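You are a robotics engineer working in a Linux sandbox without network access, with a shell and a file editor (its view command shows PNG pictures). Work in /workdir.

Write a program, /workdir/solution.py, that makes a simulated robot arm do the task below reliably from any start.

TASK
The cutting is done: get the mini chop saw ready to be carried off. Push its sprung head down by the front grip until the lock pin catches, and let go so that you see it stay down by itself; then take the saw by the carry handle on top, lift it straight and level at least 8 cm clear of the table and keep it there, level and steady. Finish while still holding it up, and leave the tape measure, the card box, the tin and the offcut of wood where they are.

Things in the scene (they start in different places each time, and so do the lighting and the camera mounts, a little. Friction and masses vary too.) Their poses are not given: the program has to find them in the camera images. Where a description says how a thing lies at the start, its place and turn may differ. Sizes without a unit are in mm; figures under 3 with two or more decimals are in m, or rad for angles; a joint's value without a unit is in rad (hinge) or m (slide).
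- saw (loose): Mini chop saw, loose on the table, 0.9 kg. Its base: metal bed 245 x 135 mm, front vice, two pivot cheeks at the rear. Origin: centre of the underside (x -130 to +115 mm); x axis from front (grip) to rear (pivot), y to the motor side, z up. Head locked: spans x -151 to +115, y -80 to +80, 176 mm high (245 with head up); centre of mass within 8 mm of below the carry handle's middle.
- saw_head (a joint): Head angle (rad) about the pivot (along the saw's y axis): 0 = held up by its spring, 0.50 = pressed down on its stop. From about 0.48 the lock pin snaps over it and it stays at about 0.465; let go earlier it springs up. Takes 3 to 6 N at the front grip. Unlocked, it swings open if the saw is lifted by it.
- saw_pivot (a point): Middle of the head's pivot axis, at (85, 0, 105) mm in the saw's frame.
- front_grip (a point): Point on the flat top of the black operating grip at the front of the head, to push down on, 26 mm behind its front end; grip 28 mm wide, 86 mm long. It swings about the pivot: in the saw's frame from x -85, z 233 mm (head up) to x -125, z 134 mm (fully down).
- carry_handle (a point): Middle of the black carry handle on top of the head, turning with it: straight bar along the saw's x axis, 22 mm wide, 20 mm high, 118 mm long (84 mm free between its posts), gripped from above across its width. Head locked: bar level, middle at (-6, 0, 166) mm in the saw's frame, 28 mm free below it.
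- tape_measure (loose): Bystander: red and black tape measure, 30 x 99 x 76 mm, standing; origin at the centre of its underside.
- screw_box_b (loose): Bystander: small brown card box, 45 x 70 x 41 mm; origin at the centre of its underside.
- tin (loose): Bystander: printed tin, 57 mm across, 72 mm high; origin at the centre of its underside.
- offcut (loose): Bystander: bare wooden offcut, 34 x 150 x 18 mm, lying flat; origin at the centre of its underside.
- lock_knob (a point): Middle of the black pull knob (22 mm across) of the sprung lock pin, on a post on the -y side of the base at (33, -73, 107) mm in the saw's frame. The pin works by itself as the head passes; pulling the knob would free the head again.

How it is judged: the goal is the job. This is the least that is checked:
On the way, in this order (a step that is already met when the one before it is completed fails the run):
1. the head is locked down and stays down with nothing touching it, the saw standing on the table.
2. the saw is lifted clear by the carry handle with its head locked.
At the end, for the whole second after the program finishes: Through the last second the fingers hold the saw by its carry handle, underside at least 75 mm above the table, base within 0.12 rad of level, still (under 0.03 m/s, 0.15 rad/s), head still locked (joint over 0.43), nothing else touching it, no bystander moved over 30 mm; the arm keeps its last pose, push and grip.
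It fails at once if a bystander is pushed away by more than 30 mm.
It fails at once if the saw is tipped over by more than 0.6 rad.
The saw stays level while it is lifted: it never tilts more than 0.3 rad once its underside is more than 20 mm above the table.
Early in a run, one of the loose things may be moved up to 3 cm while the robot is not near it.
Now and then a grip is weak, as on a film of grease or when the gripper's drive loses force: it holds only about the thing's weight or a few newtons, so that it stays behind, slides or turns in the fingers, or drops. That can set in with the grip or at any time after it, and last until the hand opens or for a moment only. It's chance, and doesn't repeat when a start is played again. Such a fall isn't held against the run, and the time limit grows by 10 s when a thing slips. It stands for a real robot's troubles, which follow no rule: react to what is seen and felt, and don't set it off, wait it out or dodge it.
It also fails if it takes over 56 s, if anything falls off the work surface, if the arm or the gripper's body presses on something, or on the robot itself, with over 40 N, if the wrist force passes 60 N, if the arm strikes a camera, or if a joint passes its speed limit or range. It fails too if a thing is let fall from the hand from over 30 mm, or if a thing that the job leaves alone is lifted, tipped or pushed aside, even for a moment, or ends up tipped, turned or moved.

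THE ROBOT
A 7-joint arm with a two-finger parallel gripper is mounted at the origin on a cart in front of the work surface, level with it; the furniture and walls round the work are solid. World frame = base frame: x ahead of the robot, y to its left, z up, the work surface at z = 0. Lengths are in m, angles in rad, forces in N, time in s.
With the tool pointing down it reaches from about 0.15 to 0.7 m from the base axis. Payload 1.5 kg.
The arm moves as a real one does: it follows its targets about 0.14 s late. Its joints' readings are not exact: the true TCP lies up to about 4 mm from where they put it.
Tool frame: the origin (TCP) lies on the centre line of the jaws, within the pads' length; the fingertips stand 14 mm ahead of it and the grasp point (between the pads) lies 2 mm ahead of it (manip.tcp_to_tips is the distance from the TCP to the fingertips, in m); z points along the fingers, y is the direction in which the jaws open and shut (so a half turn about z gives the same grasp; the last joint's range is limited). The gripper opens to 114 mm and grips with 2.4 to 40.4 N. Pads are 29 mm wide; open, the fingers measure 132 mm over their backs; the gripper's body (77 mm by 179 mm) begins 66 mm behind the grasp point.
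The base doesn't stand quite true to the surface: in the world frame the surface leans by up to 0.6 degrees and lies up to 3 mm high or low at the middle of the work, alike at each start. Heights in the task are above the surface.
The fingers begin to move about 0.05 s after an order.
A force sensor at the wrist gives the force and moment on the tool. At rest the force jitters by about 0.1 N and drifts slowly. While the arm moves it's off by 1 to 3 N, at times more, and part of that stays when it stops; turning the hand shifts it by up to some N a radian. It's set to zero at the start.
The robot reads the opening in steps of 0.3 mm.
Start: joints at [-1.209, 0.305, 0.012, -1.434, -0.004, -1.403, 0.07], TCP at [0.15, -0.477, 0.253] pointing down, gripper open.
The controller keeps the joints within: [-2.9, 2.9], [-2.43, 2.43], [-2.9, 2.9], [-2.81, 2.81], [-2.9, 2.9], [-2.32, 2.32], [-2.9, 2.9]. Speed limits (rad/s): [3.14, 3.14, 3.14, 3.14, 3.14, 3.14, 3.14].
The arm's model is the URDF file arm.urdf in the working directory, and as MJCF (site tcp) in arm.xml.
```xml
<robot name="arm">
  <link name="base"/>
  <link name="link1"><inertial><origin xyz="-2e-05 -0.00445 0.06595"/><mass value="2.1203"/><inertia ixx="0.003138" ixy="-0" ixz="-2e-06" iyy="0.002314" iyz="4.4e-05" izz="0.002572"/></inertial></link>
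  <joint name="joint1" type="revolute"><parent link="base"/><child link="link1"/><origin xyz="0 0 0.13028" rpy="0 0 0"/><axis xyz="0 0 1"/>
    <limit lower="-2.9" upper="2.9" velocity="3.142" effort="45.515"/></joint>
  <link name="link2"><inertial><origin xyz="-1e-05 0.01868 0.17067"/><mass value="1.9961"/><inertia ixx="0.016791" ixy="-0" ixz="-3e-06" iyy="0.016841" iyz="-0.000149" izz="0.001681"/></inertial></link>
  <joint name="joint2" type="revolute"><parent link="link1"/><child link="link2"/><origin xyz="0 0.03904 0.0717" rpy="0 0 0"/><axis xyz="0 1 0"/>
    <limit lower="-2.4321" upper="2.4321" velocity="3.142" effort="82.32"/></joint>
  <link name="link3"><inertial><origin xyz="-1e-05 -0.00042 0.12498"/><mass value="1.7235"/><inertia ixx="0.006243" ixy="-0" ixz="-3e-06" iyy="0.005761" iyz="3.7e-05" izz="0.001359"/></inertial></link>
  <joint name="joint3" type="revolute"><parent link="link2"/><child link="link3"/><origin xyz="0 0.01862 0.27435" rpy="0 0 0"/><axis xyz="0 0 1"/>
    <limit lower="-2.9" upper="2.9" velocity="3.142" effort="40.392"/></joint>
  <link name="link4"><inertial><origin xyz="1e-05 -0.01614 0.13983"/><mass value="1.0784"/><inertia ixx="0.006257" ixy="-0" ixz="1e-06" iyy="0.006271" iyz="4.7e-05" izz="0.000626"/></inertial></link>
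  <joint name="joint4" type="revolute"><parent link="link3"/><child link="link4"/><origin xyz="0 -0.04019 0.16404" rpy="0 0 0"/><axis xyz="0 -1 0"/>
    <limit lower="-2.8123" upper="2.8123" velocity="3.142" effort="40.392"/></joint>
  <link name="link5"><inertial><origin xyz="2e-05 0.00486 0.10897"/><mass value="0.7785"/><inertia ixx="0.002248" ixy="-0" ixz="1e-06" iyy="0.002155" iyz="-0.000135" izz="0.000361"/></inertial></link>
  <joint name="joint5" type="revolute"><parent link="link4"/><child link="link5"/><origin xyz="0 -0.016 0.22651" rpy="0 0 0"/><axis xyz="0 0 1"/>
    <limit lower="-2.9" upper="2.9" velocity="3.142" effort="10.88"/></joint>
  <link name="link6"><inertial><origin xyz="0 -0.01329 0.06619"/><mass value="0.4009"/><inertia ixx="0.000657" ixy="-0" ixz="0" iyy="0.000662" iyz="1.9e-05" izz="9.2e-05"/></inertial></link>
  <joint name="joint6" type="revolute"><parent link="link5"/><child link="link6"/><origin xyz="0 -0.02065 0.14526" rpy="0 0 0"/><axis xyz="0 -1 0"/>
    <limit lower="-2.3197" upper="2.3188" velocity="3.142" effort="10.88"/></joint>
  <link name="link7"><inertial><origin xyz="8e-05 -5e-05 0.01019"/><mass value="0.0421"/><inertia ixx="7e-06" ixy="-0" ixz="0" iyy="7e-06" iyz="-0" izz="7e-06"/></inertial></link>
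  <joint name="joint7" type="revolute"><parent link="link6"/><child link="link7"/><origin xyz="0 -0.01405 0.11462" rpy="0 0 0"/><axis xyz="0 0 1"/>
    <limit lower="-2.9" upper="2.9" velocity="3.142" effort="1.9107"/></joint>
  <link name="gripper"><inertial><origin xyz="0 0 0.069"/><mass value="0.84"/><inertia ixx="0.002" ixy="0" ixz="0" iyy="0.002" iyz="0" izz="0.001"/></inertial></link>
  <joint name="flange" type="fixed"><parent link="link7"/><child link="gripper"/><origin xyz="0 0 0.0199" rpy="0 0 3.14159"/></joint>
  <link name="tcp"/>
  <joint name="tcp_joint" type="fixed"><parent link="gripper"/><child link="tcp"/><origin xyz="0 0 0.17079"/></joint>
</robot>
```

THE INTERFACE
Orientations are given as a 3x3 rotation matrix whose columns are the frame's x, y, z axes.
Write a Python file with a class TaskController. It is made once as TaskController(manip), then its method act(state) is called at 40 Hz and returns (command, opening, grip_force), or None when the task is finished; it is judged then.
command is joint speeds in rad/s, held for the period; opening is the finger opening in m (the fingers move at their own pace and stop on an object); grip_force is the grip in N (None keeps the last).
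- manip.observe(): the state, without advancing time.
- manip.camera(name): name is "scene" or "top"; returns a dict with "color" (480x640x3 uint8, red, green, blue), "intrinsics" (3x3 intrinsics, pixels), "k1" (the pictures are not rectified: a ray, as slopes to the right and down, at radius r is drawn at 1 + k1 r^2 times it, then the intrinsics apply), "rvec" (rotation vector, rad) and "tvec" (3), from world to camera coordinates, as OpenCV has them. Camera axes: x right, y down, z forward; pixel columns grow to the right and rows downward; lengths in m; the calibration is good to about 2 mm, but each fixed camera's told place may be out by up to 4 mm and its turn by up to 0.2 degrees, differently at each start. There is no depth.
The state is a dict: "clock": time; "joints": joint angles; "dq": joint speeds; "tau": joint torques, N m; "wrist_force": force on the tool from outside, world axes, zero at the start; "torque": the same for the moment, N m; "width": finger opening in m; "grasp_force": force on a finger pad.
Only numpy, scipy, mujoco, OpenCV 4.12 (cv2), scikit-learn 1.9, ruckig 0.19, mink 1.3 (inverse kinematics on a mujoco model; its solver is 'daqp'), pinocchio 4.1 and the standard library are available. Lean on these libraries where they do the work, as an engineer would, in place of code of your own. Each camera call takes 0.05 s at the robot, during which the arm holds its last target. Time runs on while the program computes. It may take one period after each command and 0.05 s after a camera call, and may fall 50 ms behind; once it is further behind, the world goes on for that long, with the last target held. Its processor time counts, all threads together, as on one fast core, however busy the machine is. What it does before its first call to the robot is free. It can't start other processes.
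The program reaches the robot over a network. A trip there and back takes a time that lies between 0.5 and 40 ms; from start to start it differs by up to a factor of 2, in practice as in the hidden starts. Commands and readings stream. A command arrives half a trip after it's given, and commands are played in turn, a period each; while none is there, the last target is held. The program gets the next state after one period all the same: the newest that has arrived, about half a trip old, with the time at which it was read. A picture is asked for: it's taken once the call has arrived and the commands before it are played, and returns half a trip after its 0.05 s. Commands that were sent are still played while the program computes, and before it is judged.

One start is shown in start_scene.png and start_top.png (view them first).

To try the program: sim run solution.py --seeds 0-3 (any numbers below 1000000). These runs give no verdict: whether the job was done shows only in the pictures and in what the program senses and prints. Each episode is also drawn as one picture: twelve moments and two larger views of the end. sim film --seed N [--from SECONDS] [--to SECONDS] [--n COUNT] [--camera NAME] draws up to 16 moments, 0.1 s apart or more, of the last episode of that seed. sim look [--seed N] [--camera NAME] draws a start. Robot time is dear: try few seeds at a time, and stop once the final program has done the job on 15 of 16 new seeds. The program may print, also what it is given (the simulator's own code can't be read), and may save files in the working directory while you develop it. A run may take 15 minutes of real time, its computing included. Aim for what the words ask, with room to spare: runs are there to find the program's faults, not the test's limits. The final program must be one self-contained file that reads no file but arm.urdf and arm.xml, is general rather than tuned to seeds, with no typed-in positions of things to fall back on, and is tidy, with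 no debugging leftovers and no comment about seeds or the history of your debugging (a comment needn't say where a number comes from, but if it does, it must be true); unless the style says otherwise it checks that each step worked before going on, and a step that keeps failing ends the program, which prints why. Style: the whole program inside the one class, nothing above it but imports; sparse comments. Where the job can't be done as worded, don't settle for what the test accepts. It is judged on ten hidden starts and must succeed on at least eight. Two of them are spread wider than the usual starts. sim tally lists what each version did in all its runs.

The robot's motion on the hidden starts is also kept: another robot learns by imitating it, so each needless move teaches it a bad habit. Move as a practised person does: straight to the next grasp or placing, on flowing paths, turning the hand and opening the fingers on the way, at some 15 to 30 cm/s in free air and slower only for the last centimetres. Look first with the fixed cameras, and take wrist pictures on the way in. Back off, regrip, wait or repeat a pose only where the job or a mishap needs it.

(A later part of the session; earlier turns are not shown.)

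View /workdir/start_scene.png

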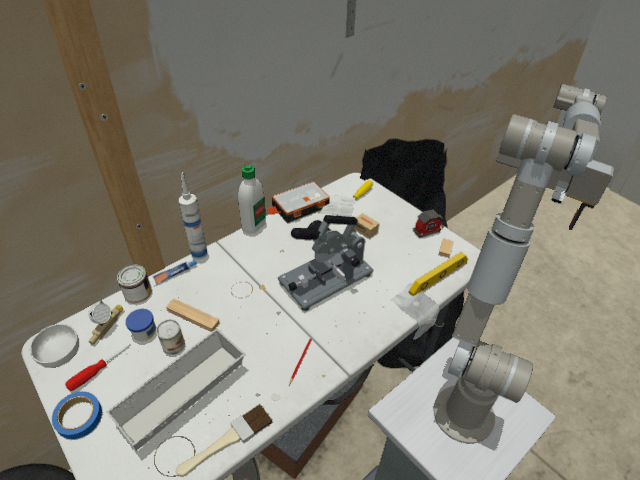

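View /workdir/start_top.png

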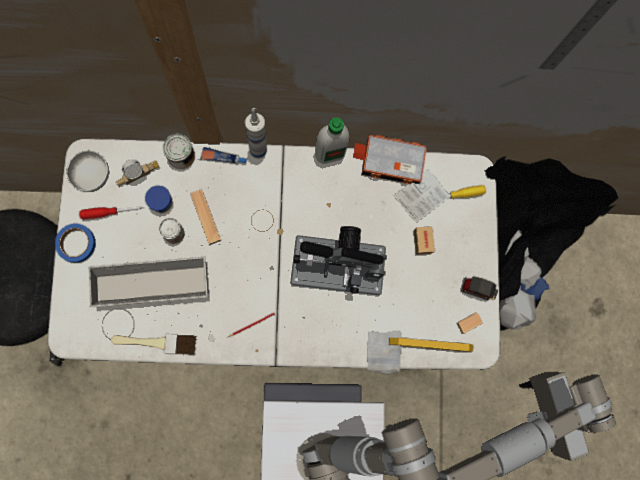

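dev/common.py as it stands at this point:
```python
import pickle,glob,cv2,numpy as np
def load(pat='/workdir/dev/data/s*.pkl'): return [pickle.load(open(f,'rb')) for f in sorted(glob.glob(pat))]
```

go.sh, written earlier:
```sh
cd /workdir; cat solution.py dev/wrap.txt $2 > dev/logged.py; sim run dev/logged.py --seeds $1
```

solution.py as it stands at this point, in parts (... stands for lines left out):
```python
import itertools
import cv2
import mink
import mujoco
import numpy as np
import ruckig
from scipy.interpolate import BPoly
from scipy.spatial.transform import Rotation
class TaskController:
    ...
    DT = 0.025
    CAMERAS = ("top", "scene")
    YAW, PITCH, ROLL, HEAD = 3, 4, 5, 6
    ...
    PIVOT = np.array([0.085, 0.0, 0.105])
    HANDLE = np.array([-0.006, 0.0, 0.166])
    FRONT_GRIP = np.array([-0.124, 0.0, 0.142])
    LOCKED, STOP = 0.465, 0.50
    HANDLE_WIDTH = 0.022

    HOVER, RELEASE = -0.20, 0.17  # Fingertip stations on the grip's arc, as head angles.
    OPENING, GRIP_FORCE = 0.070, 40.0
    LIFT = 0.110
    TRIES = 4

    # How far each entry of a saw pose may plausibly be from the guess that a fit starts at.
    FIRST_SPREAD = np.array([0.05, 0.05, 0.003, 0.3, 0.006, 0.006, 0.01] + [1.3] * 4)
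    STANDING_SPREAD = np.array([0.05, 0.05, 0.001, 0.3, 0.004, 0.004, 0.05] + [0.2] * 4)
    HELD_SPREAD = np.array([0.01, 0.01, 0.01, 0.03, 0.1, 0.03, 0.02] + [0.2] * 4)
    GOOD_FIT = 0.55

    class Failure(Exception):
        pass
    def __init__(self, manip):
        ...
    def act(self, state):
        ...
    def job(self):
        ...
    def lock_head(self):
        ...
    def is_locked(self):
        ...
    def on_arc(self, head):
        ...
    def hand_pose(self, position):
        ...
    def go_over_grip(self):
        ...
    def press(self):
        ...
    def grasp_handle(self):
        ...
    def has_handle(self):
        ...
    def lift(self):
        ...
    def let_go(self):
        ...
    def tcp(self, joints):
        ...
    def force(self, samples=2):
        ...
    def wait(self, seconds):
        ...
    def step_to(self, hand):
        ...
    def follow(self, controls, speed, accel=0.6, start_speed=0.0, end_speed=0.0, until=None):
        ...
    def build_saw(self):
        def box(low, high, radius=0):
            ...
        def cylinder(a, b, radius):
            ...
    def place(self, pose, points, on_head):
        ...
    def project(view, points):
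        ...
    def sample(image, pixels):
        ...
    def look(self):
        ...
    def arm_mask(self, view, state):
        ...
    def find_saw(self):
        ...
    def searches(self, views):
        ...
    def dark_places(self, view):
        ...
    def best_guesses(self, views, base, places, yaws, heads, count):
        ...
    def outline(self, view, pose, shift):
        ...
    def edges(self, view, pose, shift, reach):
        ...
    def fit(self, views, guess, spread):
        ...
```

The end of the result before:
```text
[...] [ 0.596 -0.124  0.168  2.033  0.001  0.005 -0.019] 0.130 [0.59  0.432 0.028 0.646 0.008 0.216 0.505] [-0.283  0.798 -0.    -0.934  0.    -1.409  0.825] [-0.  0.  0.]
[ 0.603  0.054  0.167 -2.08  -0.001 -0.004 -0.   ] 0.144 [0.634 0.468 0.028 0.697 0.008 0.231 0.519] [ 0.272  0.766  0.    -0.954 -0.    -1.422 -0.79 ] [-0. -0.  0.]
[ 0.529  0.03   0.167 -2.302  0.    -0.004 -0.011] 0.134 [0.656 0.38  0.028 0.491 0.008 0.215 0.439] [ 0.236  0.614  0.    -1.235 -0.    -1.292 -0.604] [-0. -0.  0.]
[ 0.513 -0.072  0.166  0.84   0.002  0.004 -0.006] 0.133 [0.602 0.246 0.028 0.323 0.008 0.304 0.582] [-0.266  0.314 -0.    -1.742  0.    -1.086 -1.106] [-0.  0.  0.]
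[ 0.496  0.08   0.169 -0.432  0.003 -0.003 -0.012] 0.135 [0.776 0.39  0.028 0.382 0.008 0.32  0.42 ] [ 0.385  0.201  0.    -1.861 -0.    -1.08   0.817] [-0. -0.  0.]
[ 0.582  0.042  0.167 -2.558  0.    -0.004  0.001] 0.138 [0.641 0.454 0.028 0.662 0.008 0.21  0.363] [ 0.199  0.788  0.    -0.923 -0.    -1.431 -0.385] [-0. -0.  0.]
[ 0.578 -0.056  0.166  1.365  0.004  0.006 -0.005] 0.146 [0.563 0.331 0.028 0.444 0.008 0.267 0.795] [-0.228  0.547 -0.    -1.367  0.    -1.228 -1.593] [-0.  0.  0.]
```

```bash
cd /workdir; sed -i 's/0.006, 0.006, 0.01\] + \[1.3\]/0.006, 0.006, 0.003] + [1.3]/' solution.py; bash dev/go.sh 0-1
cat > dev/show.py <<'E'
from common import *; import sys
np.set_printoptions(precision=2,suppress=True,linewidth=200,sign=' ',floatmode='fixed')
log,looks,fits=pickle.load(open(glob.glob('/workdir/dev/data/r_%s*'%sys.argv[1])[0],'rb'))
a,b,k=float(sys.argv[2]),float(sys.argv[3]),int(sys.argv[4])
for l in [l for l in log if a<=l['clock']<=b][::k]:
    print('%.3f'%l['clock'],'z %.1f'%(l['hand'][2]*1e3),'err',(l['tcp']-l['hand'][:3])*1e3,'F',l['wrist_force'],'T',l['torque'],'w %.1f g %.1f'%(l['width']*1e3,l['grasp_force']),l['ph'],'%.0fms'%(l['cpu']*1e3))
E
```

```text
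seed 0: ran (10.86 s, 0.12 s of it while the program computed)
  peaks (forces smoothed over 0.04 s; joint_speed as a share of its limit): {'wrist_N': 16.06, 'joint_speed': 0.2}
  printed:
    t=0.00 [ 0.5654 -0.1277  0.1667  0.798   0.005   0.0025 -0.0013] q=0.83
    t=0.00 [ 0.5618 -0.1305  0.1657 -2.3293  0.0003  0.001   0.0001] q=0.53
    t=0.00 [ 0.5655 -0.1277  0.1667  0.7976  0.0051  0.0027 -0.0013] q=0.83
    t=2.77 [ 0.5647 -0.1277  0.1665  0.7927  0.0049  0.0032 -0.0149] q=0.82
    t=6.15 [ 0.5668 -0.1451  0.1662  0.7978  0.0041  0.0029  0.4546] q=0.83
    t=9.46 [ 0.5654 -0.1464  0.2777  0.8004 -0.017   0.0125  0.4611] q=0.68
    Done: the saw is held up, locked and level.
    /workdir/dev/data/r_565_79.pkl
seed 1: ran (11.52 s, 0.09 s of it while the program computed)
  peaks (forces smoothed over 0.04 s; joint_speed as a share of its limit): {'wrist_N': 16.32, 'joint_speed': 0.21}
  printed:
    t=0.00 [ 0.6382  0.0104  0.1671 -0.839   0.0022 -0.0031 -0.0003] q=0.88
    t=0.00 [ 0.6348  0.0129  0.167   2.2983 -0.0004  0.0009  0.0001] q=0.48
    t=0.00 [ 0.6381  0.0104  0.1671 -0.8389  0.0021 -0.0031 -0.0003] q=0.88
    t=3.27 [ 0.6613  0.0002  0.1671 -0.8387  0.0025 -0.0032  0.0025] q=0.82
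    t=6.77 [ 0.6614  0.0004  0.167  -0.8381  0.0028 -0.0038  0.4748] q=0.89
    t=10.12 [ 0.6634  0.0014  0.2728 -0.8336  0.0125 -0.0029  0.4799] q=0.81
    Done: the saw is held up, locked and level.
    /workdir/dev/data/r_638_-83.pkl
seed 0 drawn, picture: /workdir/pics/film_14_0.png
seed 1 drawn, picture: /workdir/pics/film_14_1.png
2 run
```

View /workdir/pics/film_14_0.png

```bash
cd /workdir/dev; python show.py 565 0 2.7 8;  python show.py 565 2.7 10 2
```

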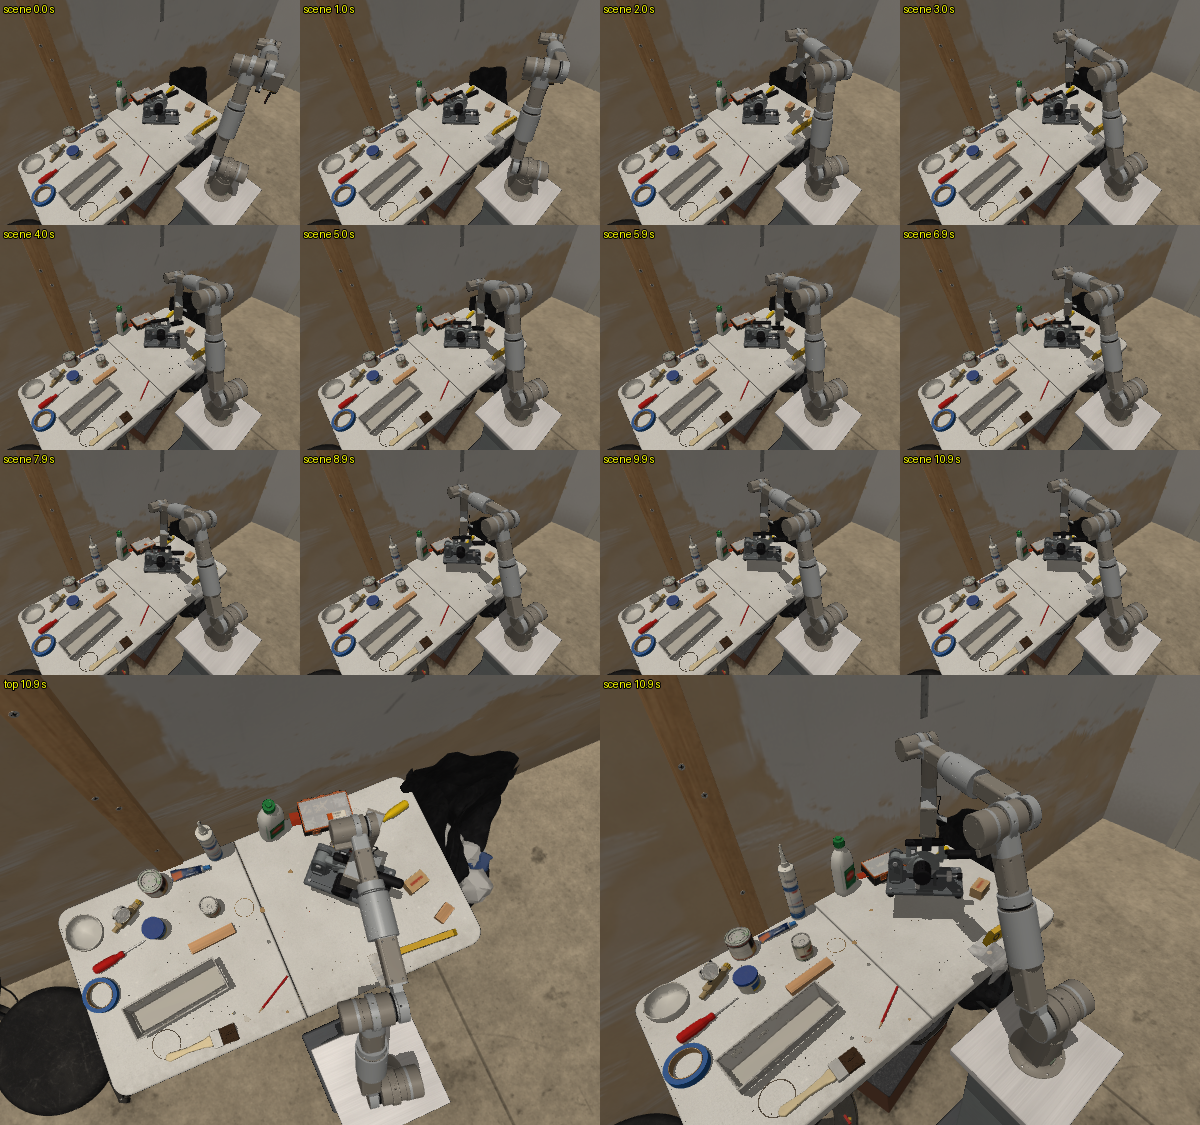

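```text
0.000 z 248.3 err [-0.01 -0.01 -0.01] F [ 0.00  0.00  0.00] T [-0.00 -0.00 -0.00] w 114.1 g 0.0 lock_head/go_over_grip/follow 222ms
0.425 z 251.9 err [-5.54 -5.10 -2.68] F [-0.58  0.03 -0.24] T [ 0.02  0.01  0.01] w 102.0 g 0.0 lock_head/go_over_grip/follow 0ms
0.625 z 261.8 err [-18.67 -15.76  -4.89] F [-1.53  0.15 -1.09] T [-0.02  0.03 -0.00] w 79.6 g 0.0 lock_head/go_over_grip/follow 0ms
0.825 z 271.8 err [-30.07 -25.43  -3.86] F [-2.06 -0.73 -0.22] T [-0.01  0.04 -0.00] w 56.9 g 0.0 lock_head/go_over_grip/follow 0ms
1.025 z 278.4 err [-31.85 -27.54  -1.07] F [ 1.51  1.17 -0.47] T [ 0.02  0.02  0.02] w 34.5 g 0.0 lock_head/go_over_grip/follow 0ms
1.225 z 282.7 err [-31.82 -27.69   0.86] F [-0.62  0.16 -0.44] T [ 0.01  0.04  0.01] w 11.8 g 0.0 lock_head/go_over_grip/follow 0ms
1.425 z 285.4 err [-32.77 -26.78   0.72] F [-1.07 -0.69 -2.29] T [ 0.01  0.03  0.01] w 0.3 g 0.0 lock_head/go_over_grip/follow 1ms
1.625 z 286.8 err [-34.10 -25.95   3.35] F [-1.50  0.88  1.20] T [ 0.02  0.05  0.02] w 0.3 g 0.0 lock_head/go_over_grip/follow 0ms
1.825 z 287.0 err [-34.33 -26.17   4.82] F [-1.82 -0.34 -0.10] T [ 0.00  0.04  0.01] w 0.3 g 0.0 lock_head/go_over_grip/follow 0ms
2.025 z 286.1 err [-34.39 -26.44   5.98] F [-0.92 -0.61 -1.12] T [-0.00  0.05  0.01] w 0.3 g 0.0 lock_head/go_over_grip/follow 0ms
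2.225 z 283.7 err [-34.17 -26.51   7.33] F [-2.96 -1.68  0.28] T [-0.02  0.06  0.03] w 0.3 g 0.0 lock_head/go_over_grip/follow 1ms
2.425 z 280.5 err [-25.93 -19.74   8.13] F [-1.62 -1.39 -1.53] T [-0.04  0.03  0.03] w 0.3 g 0.0 lock_head/go_over_grip/follow 0ms
2.625 z 278.3 err [-12.38  -6.65   7.21] F [-1.50 -2.46 -0.56] T [-0.05  0.04  0.04] w 0.3 g 0.0 lock_head/go_over_grip/follow 0ms
2.700 z 278.1 err [-7.33 -2.16  6.49] F [-1.73 -0.55 -1.30] T [ 0.02  0.04  0.03] w 0.3 g 0.0 lock_head/go_over_grip/follow 0ms
2.750 z 278.1 err [-4.64 -0.67  6.07] F [-1.48 -1.09 -1.10] T [-0.02  0.04  0.03] w 0.3 g 0.0 lock_head/go_over_grip/follow 0ms
2.900 z 278.0 err [-1.29 -0.24  5.30] F [-1.51 -2.12 -0.37] T [-0.02  0.05  0.02] w 0.3 g 0.0 lock_head/press/follow 0ms
2.950 z 277.5 err [-0.62 -0.34  5.65] F [-1.67 -1.65 -0.33] T [-0.01  0.04  0.03] w 0.3 g 0.0 lock_head/press/follow 0ms
3.000 z 276.2 err [ 0.55  0.16  6.82] F [-1.83 -2.40 -0.34] T [-0.02  0.05  0.02] w 0.3 g 0.0 lock_head/press/follow 0ms
3.050 z 273.8 err [ 2.13  1.44  9.06] F [-1.66 -1.91 -0.57] T [-0.01  0.04  0.02] w 0.3 g 0.0 lock_head/press/follow 0ms
3.100 z 270.2 err [  4.46   3.25  12.65] F [-1.41 -1.09  0.33] T [-0.02  0.05  0.04] w 0.3 g 0.0 lock_head/press/follow 0ms
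3.150 z 265.9 err [  7.16   5.13  15.37] F [-1.50 -1.87  0.06] T [-0.04  0.06  0.03] w 0.3 g 0.0 lock_head/press/follow 0ms
3.200 z 261.2 err [  9.59   6.79  16.02] F [-1.92 -1.29 -0.39] T [ 0.07  0.04  0.03] w 0.3 g 0.0 lock_head/press/follow 0ms
3.250 z 256.4 err [ 10.11   6.68  16.43] F [-1.17 -2.11  0.08] T [-0.03  0.02  0.02] w 0.3 g 0.0 lock_head/press/follow 0ms
3.300 z 251.6 err [  9.06   6.69  17.00] F [-1.69 -2.11 -0.74] T [-0.01  0.05  0.03] w 0.3 g 0.0 lock_head/press/follow 1ms
3.350 z 246.6 err [  8.21   6.48  17.59] F [-2.21 -2.94  0.08] T [-0.02  0.05  0.03] w 0.3 g 0.0 lock_head/press/follow 0ms
3.400 z 241.6 err [  7.62   6.13  18.03] F [-2.49 -2.25  0.24] T [-0.01  0.07  0.02] w 0.3 g 0.0 lock_head/press/follow 0ms
3.450 z 236.5 err [  7.28   5.62  18.36] F [-2.19 -1.71  0.53] T [-0.02  0.04  0.03] w 0.3 g 0.0 lock_head/press/follow 0ms
3.500 z 231.3 err [  6.95   5.00  18.63] F [-1.19 -1.24 -1.03] T [-0.02  0.05  0.02] w 0.3 g 0.0 lock_head/press/follow 0ms
3.550 z 226.1 err [  6.82   4.56  19.15] F [-1.08 -1.57  1.42] T [ 0.15  0.04  0.02] w 0.3 g 1.3 lock_head/press/follow 0ms
3.600 z 220.8 err [  6.78   4.44  20.05] F [-2.38 -1.16  1.51] T [ 0.05  0.06  0.02] w 0.3 g 1.4 lock_head/press/follow 0ms
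3.650 z 215.5 err [  6.68   4.37  20.72] F [-2.62 -1.87  2.75] T [-0.12  0.12  0.03] w 0.3 g 1.5 lock_head/press/follow 0ms
3.700 z 210.1 err [  6.49   4.12  21.22] F [-2.18 -2.32  3.60] T [-0.11  0.14  0.02] w 0.3 g 1.5 lock_head/press/follow 0ms
3.750 z 204.7 err [  6.21   3.70  21.43] F [-2.04 -1.46  2.73] T [-0.01  0.11  0.02] w 0.3 g 1.6 lock_head/press/follow 1ms
3.800 z 199.3 err [  6.01   3.36  21.62] F [-1.87 -1.36  4.72] T [ 0.10  0.16  0.02] w 0.3 g 2.3 lock_head/press/follow 0ms
3.850 z 193.8 err [  5.91   3.25  21.99] F [-1.92 -1.34  5.02] T [ 0.05  0.23  0.02] w 0.3 g 2.4 lock_head/press/follow 0ms
3.900 z 188.2 err [  5.81   3.18  22.29] F [-2.51 -1.99  4.12] T [-0.03  0.28  0.01] w 0.3 g 2.5 lock_head/press/follow 0ms
3.950 z 182.7 err [  5.71   3.05  22.55] F [-2.60 -0.77  4.52] T [ 0.03  0.23  0.02] w 0.3 g 2.6 lock_head/press/follow 0ms
4.000 z 177.1 err [  5.69   3.02  22.99] F [-3.31 -0.32  4.68] T [ 0.09  0.19  0.02] w 0.3 g 2.6 lock_head/press/follow 0ms
4.050 z 171.9 err [  5.67   3.03  23.30] F [-1.95 -0.76  5.72] T [ 0.13  0.14  0.02] w 0.3 g 3.2 lock_head/press/follow 1ms
4.100 z 167.8 err [  5.33   2.70  22.35] F [-1.29 -1.44  2.90] T [ 0.13  0.01  0.04] w 0.3 g 1.8 lock_head/press/follow 0ms
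4.150 z 165.0 err [  4.78   2.14  20.08] F [-1.24 -0.80  2.96] T [ 0.23 -0.05  0.02] w 0.3 g 1.9 lock_head/press/follow 0ms
4.200 z 163.4 err [  4.10   1.41  16.79] F [-0.61 -0.63  3.65] T [ 0.31 -0.07  0.03] w 0.3 g 1.9 lock_head/press/follow 0ms
4.250 z 162.3 err [  3.50   0.78  13.53] F [-0.87 -0.38  3.29] T [ 0.35 -0.10  0.02] w 0.3 g 1.8 lock_head/press/follow 0ms
4.300 z 161.3 err [  2.99   0.24  11.19] F [-0.76  0.29  2.99] T [ 0.41 -0.12  0.02] w 0.3 g 1.8 lock_head/press/follow 0ms
4.350 z 160.3 err [ 2.69 -0.09  9.78] F [-0.98  0.13  2.37] T [ 0.44 -0.12  0.03] w 0.3 g 1.8 lock_head/press/follow 0ms
4.400 z 159.3 err [ 2.50 -0.29  8.97] F [-1.51  1.05  3.13] T [ 0.47 -0.12  0.04] w 0.3 g 1.8 lock_head/press/follow 0ms
4.450 z 158.4 err [ 2.37 -0.43  8.48] F [-0.54  1.24  2.75] T [ 0.48 -0.14  0.03] w 0.3 g 1.9 lock_head/press/follow 0ms
4.500 z 157.4 err [ 2.27 -0.56  8.17] F [-0.55  1.07  3.15] T [ 0.52 -0.14  0.04] w 0.3 g 1.9 lock_head/press/follow 0ms
4.550 z 156.4 err [ 2.21 -0.63  7.94] F [-0.32  1.78  3.07] T [ 0.57 -0.16  0.02] w 0.3 g 1.9 lock_head/press/follow 0ms
4.600 z 155.4 err [ 2.14 -0.72  7.77] F [-0.31  1.69  3.10] T [ 0.58 -0.19  0.03] w 0.3 g 1.8 lock_head/press/follow 1ms
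4.650 z 154.4 err [ 2.08 -0.77  7.67] F [-0.20  1.58  2.91] T [ 0.60 -0.21  0.02] w 0.3 g 1.8 lock_head/press/follow 1ms
4.700 z 153.4 err [ 2.00 -0.81  7.59] F [-0.57  1.44  3.46] T [ 0.64 -0.24  0.04] w 0.3 g 1.9 lock_head/press/follow 0ms
4.750 z 152.4 err [ 1.90 -0.82  7.53] F [-0.42  1.07  3.61] T [ 0.66 -0.28  0.04] w 0.3 g 1.8 lock_head/press/follow 1ms
4.800 z 151.5 err [ 1.30 -1.94  7.38] F [-1.35 -1.14  0.45] T [ 0.16 -0.07  0.02] w 0.3 g 0.6 lock_head/press/follow 0ms
4.850 z 150.5 err [ 0.87 -2.73  7.17] F [-0.20  0.19  2.58] T [ 0.56 -0.25  0.02] w 0.3 g 1.7 lock_head/press/follow 0ms
4.900 z 149.5 err [ 0.88 -2.61  7.50] F [-0.77 -0.05  3.66] T [ 0.24 -0.05  0.04] w 0.3 g 1.9 lock_head/press/follow 0ms
4.950 z 148.5 err [ 0.89 -2.67  7.56] F [-0.52  0.84  3.05] T [ 0.43 -0.15  0.03] w 0.3 g 1.8 lock_head/press/follow 0ms
5.000 z 147.5 err [ 0.88 -2.67  7.58] F [-0.73  0.25  3.37] T [ 0.40 -0.14  0.04] w 0.3 g 1.8 lock_head/press/follow 0ms
5.050 z 146.5 err [ 0.89 -2.66  7.59] F [-1.00  0.08  3.42] T [ 0.35 -0.13  0.05] w 0.3 g 1.9 lock_head/press/follow 0ms
5.100 z 145.5 err [ 0.88 -2.67  7.60] F [-1.32  0.21  2.99] T [ 0.33 -0.12  0.05] w 0.3 g 1.9 lock_head/press/follow 1ms
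5.150 z 144.6 err [ 0.93 -2.60  8.25] F [-1.51  0.51  6.87] T [ 0.40 -0.09  0.08] w 0.3 g 3.6 lock_head/press/follow 1ms
5.200 z 143.6 err [ 1.00 -2.50  9.09] F [-1.38  0.59  8.96] T [ 0.43 -0.11  0.08] w 0.3 g 4.8 lock_head/press/follow 0ms
5.250 z 142.6 err [ 1.08 -2.41  9.95] F [-1.34  0.32 11.16] T [ 0.46 -0.11  0.09] w 0.3 g 5.7 lock_head/press/follow 0ms
5.300 z 142.7 err [ 1.05 -2.44  9.75] F [-1.04  1.29 12.67] T [ 0.51 -0.10  0.10] w 0.3 g 6.6 lock_head/follow 0ms
5.350 z 143.4 err [ 0.95 -2.56  8.93] F [-1.65  1.96 15.27] T [ 0.60 -0.01  0.10] w 0.3 g 7.6 lock_head/follow 0ms
5.400 z 145.2 err [ 0.69 -2.82  7.05] F [-2.28  2.06 15.50] T [ 0.63  0.06  0.10] w 0.3 g 8.0 lock_head/follow 0ms
5.450 z 148.5 err [ 0.20 -3.29  3.77] F [-2.21  1.93 15.83] T [ 0.62  0.06  0.09] w 0.3 g 8.0 lock_head/follow 0ms
5.500 z 153.2 err [-0.54 -4.01 -0.93] F [-1.82  1.49 14.95] T [ 0.59 -0.06  0.10] w 0.3 g 7.9 lock_head/follow 0ms
5.550 z 159.3 err [-1.52 -4.98 -6.79] F [-0.93  0.98 11.28] T [ 0.47 -0.14  0.11] w 0.3 g 5.6 lock_head/follow 0ms
5.600 z 166.5 err [ -2.72  -6.22 -13.52] F [-0.84 -0.15  3.53] T [ 0.34 -0.22  0.06] w 0.3 g 2.1 lock_head/follow 0ms
5.650 z 174.2 err [ -3.99  -7.45 -19.28] F [ 0.24 -0.95  2.31] T [ 0.11 -0.51  0.06] w 0.3 g 1.7 lock_head/follow 0ms
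5.700 z 181.8 err [ -5.29  -8.49 -22.33] F [ 1.22 -2.20  0.20] T [-0.05 -0.25  0.04] w 0.3 g 0.0 lock_head/follow 0ms
5.750 z 189.4 err [-10.18  -8.56 -24.94] F [-1.59 -2.09 -0.61] T [ 0.03  0.04  0.02] w 0.3 g 0.0 lock_head/follow 0ms
5.800 z 196.7 err [-11.99 -10.08 -26.27] F [-1.65 -2.05 -0.78] T [-0.02  0.07  0.04] w 0.3 g 0.0 lock_head/follow 0ms
5.850 z 203.3 err [-11.32 -12.40 -25.60] F [-2.27 -3.78 -0.84] T [-0.18  0.09  0.03] w 0.3 g 0.0 lock_head/follow 0ms
5.900 z 208.5 err [ -9.98 -12.09 -23.42] F [-1.67 -3.54  0.75] T [-0.05  0.03  0.04] w 0.3 g 0.0 lock_head/follow 0ms
5.950 z 212.3 err [ -9.36 -10.98 -20.22] F [-0.73 -1.74  0.41] T [-0.01  0.05  0.02] w 0.3 g 0.0 lock_head/follow 0ms
6.000 z 214.7 err [ -8.09  -9.83 -16.36] F [-0.56 -1.08  0.54] T [-0.02  0.03  0.03] w 0.3 g 0.0 lock_head/follow 0ms
6.050 z 215.9 err [ -6.77  -8.39 -12.05] F [-1.94 -1.77 -0.09] T [-0.01  0.05  0.02] w 0.3 g 0.0 lock_head/follow 1ms
6.100 z 216.2 err [-5.12 -6.90 -7.58] F [-1.50 -1.14  0.33] T [-0.03  0.03  0.02] w 0.3 g 0.0 lock_head/follow 0ms
6.150 z 216.2 err [-3.59 -5.45 -3.79] F [-1.92 -1.67  0.34] T [-0.01  0.04  0.02] w 0.3 g 0.0 grasp_handle/follow 66ms
6.308 z 216.2 err [-1.74 -3.47  1.74] F [-2.45 -2.03 -0.64] T [-0.02  0.05  0.03] w 0.3 g 0.0 grasp_handle/follow 1ms
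6.358 z 216.2 err [-2.49 -4.02  2.44] F [-1.85 -1.86 -0.61] T [-0.02  0.06  0.03] w 2.8 g 0.0 grasp_handle/follow 0ms
6.408 z 216.2 err [-4.38 -5.44  2.97] F [-1.90 -1.78 -0.57] T [-0.03  0.05  0.03] w 7.5 g 0.0 grasp_handle/follow 0ms
6.458 z 216.2 err [-7.39 -7.79  3.51] F [-2.05 -1.94 -1.07] T [-0.01  0.06  0.02] w 12.8 g 0.0 grasp_handle/follow 0ms
6.508 z 216.1 err [-11.49 -11.15   4.71] F [-3.05 -2.22 -1.05] T [-0.01  0.07  0.03] w 18.3 g 0.0 grasp_handle/follow 0ms
6.558 z 216.0 err [-16.53 -14.30   6.61] F [-3.72 -3.15 -0.33] T [-0.04  0.12  0.03] w 23.9 g 0.0 grasp_handle/follow 0ms
6.608 z 215.8 err [-19.42 -16.86   7.72] F [-2.68 -2.47 -0.53] T [-0.06  0.08  0.03] w 29.5 g 0.0 grasp_handle/follow 1ms
6.658 z 215.2 err [-21.20 -17.99   8.38] F [-0.76 -2.44 -0.21] T [-0.07  0.08  0.03] w 35.1 g 0.0 grasp_handle/follow 1ms
6.708 z 214.1 err [-22.32 -17.93   9.07] F [-1.11 -1.70  0.51] T [-0.01  0.08  0.03] w 40.7 g 0.0 grasp_handle/follow 1ms
6.758 z 211.8 err [-22.65 -18.27  10.59] F [-2.29 -2.49  0.08] T [-0.04  0.08  0.03] w 46.3 g 0.0 grasp_handle/follow 0ms
6.808 z 207.8 err [-22.26 -17.79  13.63] F [-1.61 -3.01 -0.48] T [-0.03  0.08  0.04] w 51.9 g 0.0 grasp_handle/follow 1ms
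6.858 z 201.4 err [-20.19 -16.23  18.51] F [-1.45 -2.29  1.10] T [-0.02  0.06  0.02] w 57.8 g 0.0 grasp_handle/follow 1ms
6.908 z 193.5 err [-16.29 -13.49  23.83] F [-2.87 -1.25  1.04] T [-0.03  0.06  0.02] w 63.4 g 0.0 grasp_handle/follow 0ms
6.958 z 185.4 err [-11.05  -9.79  27.43] F [-2.42 -2.22  0.76] T [-0.02  0.06  0.02] w 67.5 g 0.0 grasp_handle/follow 1ms
7.008 z 178.3 err [-5.31 -5.55 28.25] F [-0.63 -2.53  0.71] T [-0.06 -0.08  0.04] w 69.0 g 0.0 grasp_handle/follow 0ms
7.058 z 172.6 err [-2.09 -1.13 27.13] F [-1.80  0.13  0.15] T [ 0.17  0.04  0.03] w 69.7 g 0.0 grasp_handle/follow 0ms
7.108 z 168.5 err [ 0.78 -0.83 24.79] F [-2.04 -0.68  0.31] T [ 0.02  0.04  0.04] w 70.0 g 0.0 grasp_handle/follow 0ms
7.158 z 165.8 err [ 2.44 -0.70 20.80] F [-0.54 -0.53  1.12] T [-0.02 -0.01  0.03] w 70.0 g 0.0 grasp_handle/follow 0ms
7.208 z 164.6 err [ 1.97 -0.23 16.04] F [-2.23 -1.62 -0.48] T [-0.02  0.07  0.03] w 70.0 g 0.0 grasp_handle/follow 0ms
7.258 z 164.3 err [ 1.52 -0.28 11.73] F [-2.16 -1.44 -1.17] T [-0.03  0.07  0.04] w 70.0 g 0.0 grasp_handle/follow 0ms
7.308 z 164.2 err [ 1.26 -0.50  8.63] F [-1.59 -1.71 -0.86] T [-0.02  0.05  0.02] w 70.0 g 0.0 grasp_handle 0ms
7.358 z 164.2 err [ 1.15 -0.88  6.82] F [-1.67 -1.91 -0.51] T [-0.01  0.07  0.02] w 70.0 g 0.0 grasp_handle 0ms
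7.408 z 164.2 err [ 1.12 -1.30  5.92] F [-2.15 -1.70 -0.30] T [-0.02  0.05  0.04] w 67.5 g 0.0 grasp_handle 0ms
7.458 z 164.2 err [ 1.05 -1.75  5.51] F [-1.95 -1.55 -0.36] T [-0.02  0.06  0.03] w 63.1 g 0.0 grasp_handle 0ms
7.508 z 164.2 err [ 0.91 -2.22  5.32] F [-1.89 -1.36 -0.58] T [-0.01  0.03  0.02] w 57.8 g 0.0 grasp_handle 0ms
7.558 z 164.2 err [ 0.76 -2.73  5.20] F [-1.47 -1.58 -0.44] T [-0.02  0.04  0.03] w 52.2 g 0.0 grasp_handle 0ms
7.608 z 164.2 err [ 0.57 -3.25  5.10] F [-1.71 -1.53 -0.64] T [-0.01  0.04  0.02] w 46.7 g 0.0 grasp_handle 0ms
7.658 z 164.2 err [ 0.39 -3.73  5.08] F [-1.80 -1.85 -0.47] T [-0.05  0.06  0.02] w 41.1 g 0.0 grasp_handle 0ms
7.708 z 164.2 err [ 0.37 -3.49  5.02] F [-1.87 -1.46 -0.41] T [-0.02  0.04  0.02] w 35.5 g 0.0 grasp_handle 0ms
7.758 z 164.2 err [ 0.36 -3.44  4.97] F [-1.66 -1.33 -0.58] T [-0.02  0.05  0.03] w 29.9 g 0.0 grasp_handle 0ms
7.808 z 164.2 err [ 0.36 -3.44  4.95] F [-1.53 -1.60 -0.72] T [-0.01  0.05  0.02] w 23.9 g 0.0 grasp_handle 0ms
7.858 z 164.2 err [ 0.11 -3.18  4.94] F [-1.85 -1.76  0.40] T [-0.06  0.03  0.09] w 21.8 g 40.0 grasp_handle/wait 0ms
7.908 z 164.2 err [ 0.11 -3.20  4.94] F [-1.73 -1.98  0.37] T [-0.03  0.07  0.10] w 21.8 g 40.0 grasp_handle/wait 0ms
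7.958 z 164.3 err [ 0.11 -3.19  4.88] F [-1.82 -2.18  0.24] T [-0.04  0.07  0.09] w 21.8 g 40.0 lift/follow 0ms
8.008 z 164.8 err [ 0.12 -3.18  4.40] F [-1.81 -2.38  0.37] T [-0.05  0.07  0.10] w 21.8 g 40.0 lift/follow 1ms
8.058 z 166.1 err [ 0.12 -3.17  3.12] F [-1.60 -2.44 -0.02] T [-0.07  0.08  0.11] w 21.8 g 40.0 lift/follow 0ms
8.108 z 168.4 err [ 0.12 -3.16  0.85] F [-1.50 -2.61  0.03] T [-0.08  0.09  0.11] w 21.8 g 40.0 lift/follow 0ms
8.158 z 171.7 err [ 0.13 -3.15 -2.45] F [-1.66 -2.77  0.13] T [-0.10  0.07  0.11] w 21.8 g 40.0 lift/follow 0ms
8.208 z 176.0 err [ 0.14 -3.14 -6.74] F [-1.89 -2.73 -0.35] T [-0.12  0.08  0.12] w 21.8 g 40.0 lift/follow 0ms
8.258 z 181.3 err [  0.10  -2.96 -11.77] F [ 0.06 -3.21 -6.06] T [-0.35 -0.23  0.12] w 21.8 g 40.0 lift/follow 0ms
8.308 z 187.6 err [ -1.11  -1.99 -17.32] F [ -0.76  -2.99 -10.43] T [-0.20 -0.24  0.03] w 21.8 g 40.0 lift/follow 0ms
8.358 z 194.8 err [ -3.84  -0.15 -22.09] F [-2.30 -2.54 -9.77] T [ 0.11  0.04 -0.05] w 21.8 g 40.0 lift/follow 1ms
8.408 z 202.3 err [ -5.86   0.83 -25.62] F [ -4.50  -1.54 -10.17] T [ 0.02  0.62  0.04] w 21.8 g 40.0 lift/follow 0ms
8.458 z 209.8 err [ -4.80   1.02 -27.07] F [ -4.40  -1.54 -10.18] T [-0.07  0.44  0.06] w 21.8 g 40.0 lift/follow 0ms
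8.508 z 217.4 err [ -1.54   0.74 -26.58] F [-2.46  0.44 -9.30] T [ 0.10  0.02  0.01] w 21.8 g 40.0 lift/follow 0ms
8.558 z 224.9 err [  1.54   0.02 -25.67] F [-0.08 -3.36 -8.98] T [-0.19 -0.38  0.02] w 21.8 g 40.0 lift/follow 0ms
8.608 z 232.5 err [  2.18  -0.08 -24.94] F [-0.43 -3.54 -9.61] T [-0.15 -0.28  0.03] w 21.8 g 40.0 lift/follow 0ms
8.658 z 240.0 err [  0.71   0.33 -24.94] F [ -1.75  -3.47 -10.00] T [ 0.00  0.07  0.04] w 21.8 g 40.0 lift/follow 0ms
8.708 z 247.4 err [ -1.10   0.57 -25.10] F [-1.90 -3.07 -8.12] T [-0.09  0.09  0.03] w 21.8 g 40.0 lift/follow 1ms
8.758 z 254.1 err [ -2.21   0.66 -24.66] F [-1.62 -0.96 -8.90] T [ 0.00  0.36  0.03] w 21.8 g 40.0 lift/follow 0ms
8.808 z 260.0 err [ -1.77   0.33 -23.20] F [-1.90 -1.56 -9.85] T [-0.03  0.13  0.02] w 21.8 g 40.0 lift/follow 0ms
8.858 z 264.8 err [ -0.70  -0.18 -20.67] F [ -2.61  -1.88 -10.09] T [-0.06  0.06  0.03] w 21.8 g 40.0 lift/follow 0ms
8.908 z 268.6 err [  0.35  -0.73 -17.62] F [-2.05 -2.68 -8.11] T [-0.07  0.06  0.02] w 21.8 g 40.0 lift/follow 0ms
8.958 z 271.4 err [  1.00  -1.21 -14.36] F [-1.28 -3.09 -8.69] T [-0.10 -0.12  0.02] w 21.8 g 40.0 lift/follow 0ms
9.008 z 273.2 err [  0.51  -1.46 -10.75] F [-1.39 -1.99 -7.82] T [-0.05 -0.03  0.03] w 21.8 g 40.0 lift/follow 0ms
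9.058 z 274.0 err [-0.57 -1.47 -6.89] F [-2.85 -2.47 -8.17] T [-0.14  0.10  0.03] w 21.8 g 40.0 lift/follow 0ms
9.108 z 274.2 err [-1.66 -1.25 -3.29] F [-2.62 -2.25 -8.37] T [-0.06  0.08  0.03] w 21.8 g 40.0 lift/follow 0ms
9.158 z 274.2 err [-2.16 -0.97 -0.58] F [-2.58 -1.27 -8.08] T [ 0.00  0.32  0.02] w 21.8 g 40.0 lift/wait 0ms
9.208 z 274.2 err [-1.41 -1.10  1.14] F [-2.76 -2.53 -9.20] T [-0.03  0.13  0.04] w 21.8 g 40.0 lift/wait 0ms
9.258 z 274.2 err [-0.25 -1.40  2.29] F [-1.84 -1.84 -8.48] T [-0.04  0.07  0.02] w 21.8 g 40.0 lift/wait 0ms
9.308 z 274.2 err [ 0.71 -1.74  3.02] F [-1.81 -2.44 -8.99] T [-0.06  0.07  0.03] w 21.8 g 40.0 lift/wait 0ms
9.358 z 274.2 err [ 1.08 -1.90  3.52] F [-0.90 -1.75 -9.08] T [-0.11 -0.11  0.03] w 21.8 g 40.0 lift/wait 0ms
9.408 z 274.2 err [ 0.42 -1.68  3.83] F [-2.13 -1.81 -8.30] T [-0.06  0.07  0.02] w 21.8 g 40.0 lift/wait 0ms
9.458 z 274.2 err [-0.69 -1.42  3.95] F [-1.88 -2.05 -8.71] T [-0.04  0.08  0.03] w 21.8 g 40.0  44ms
```

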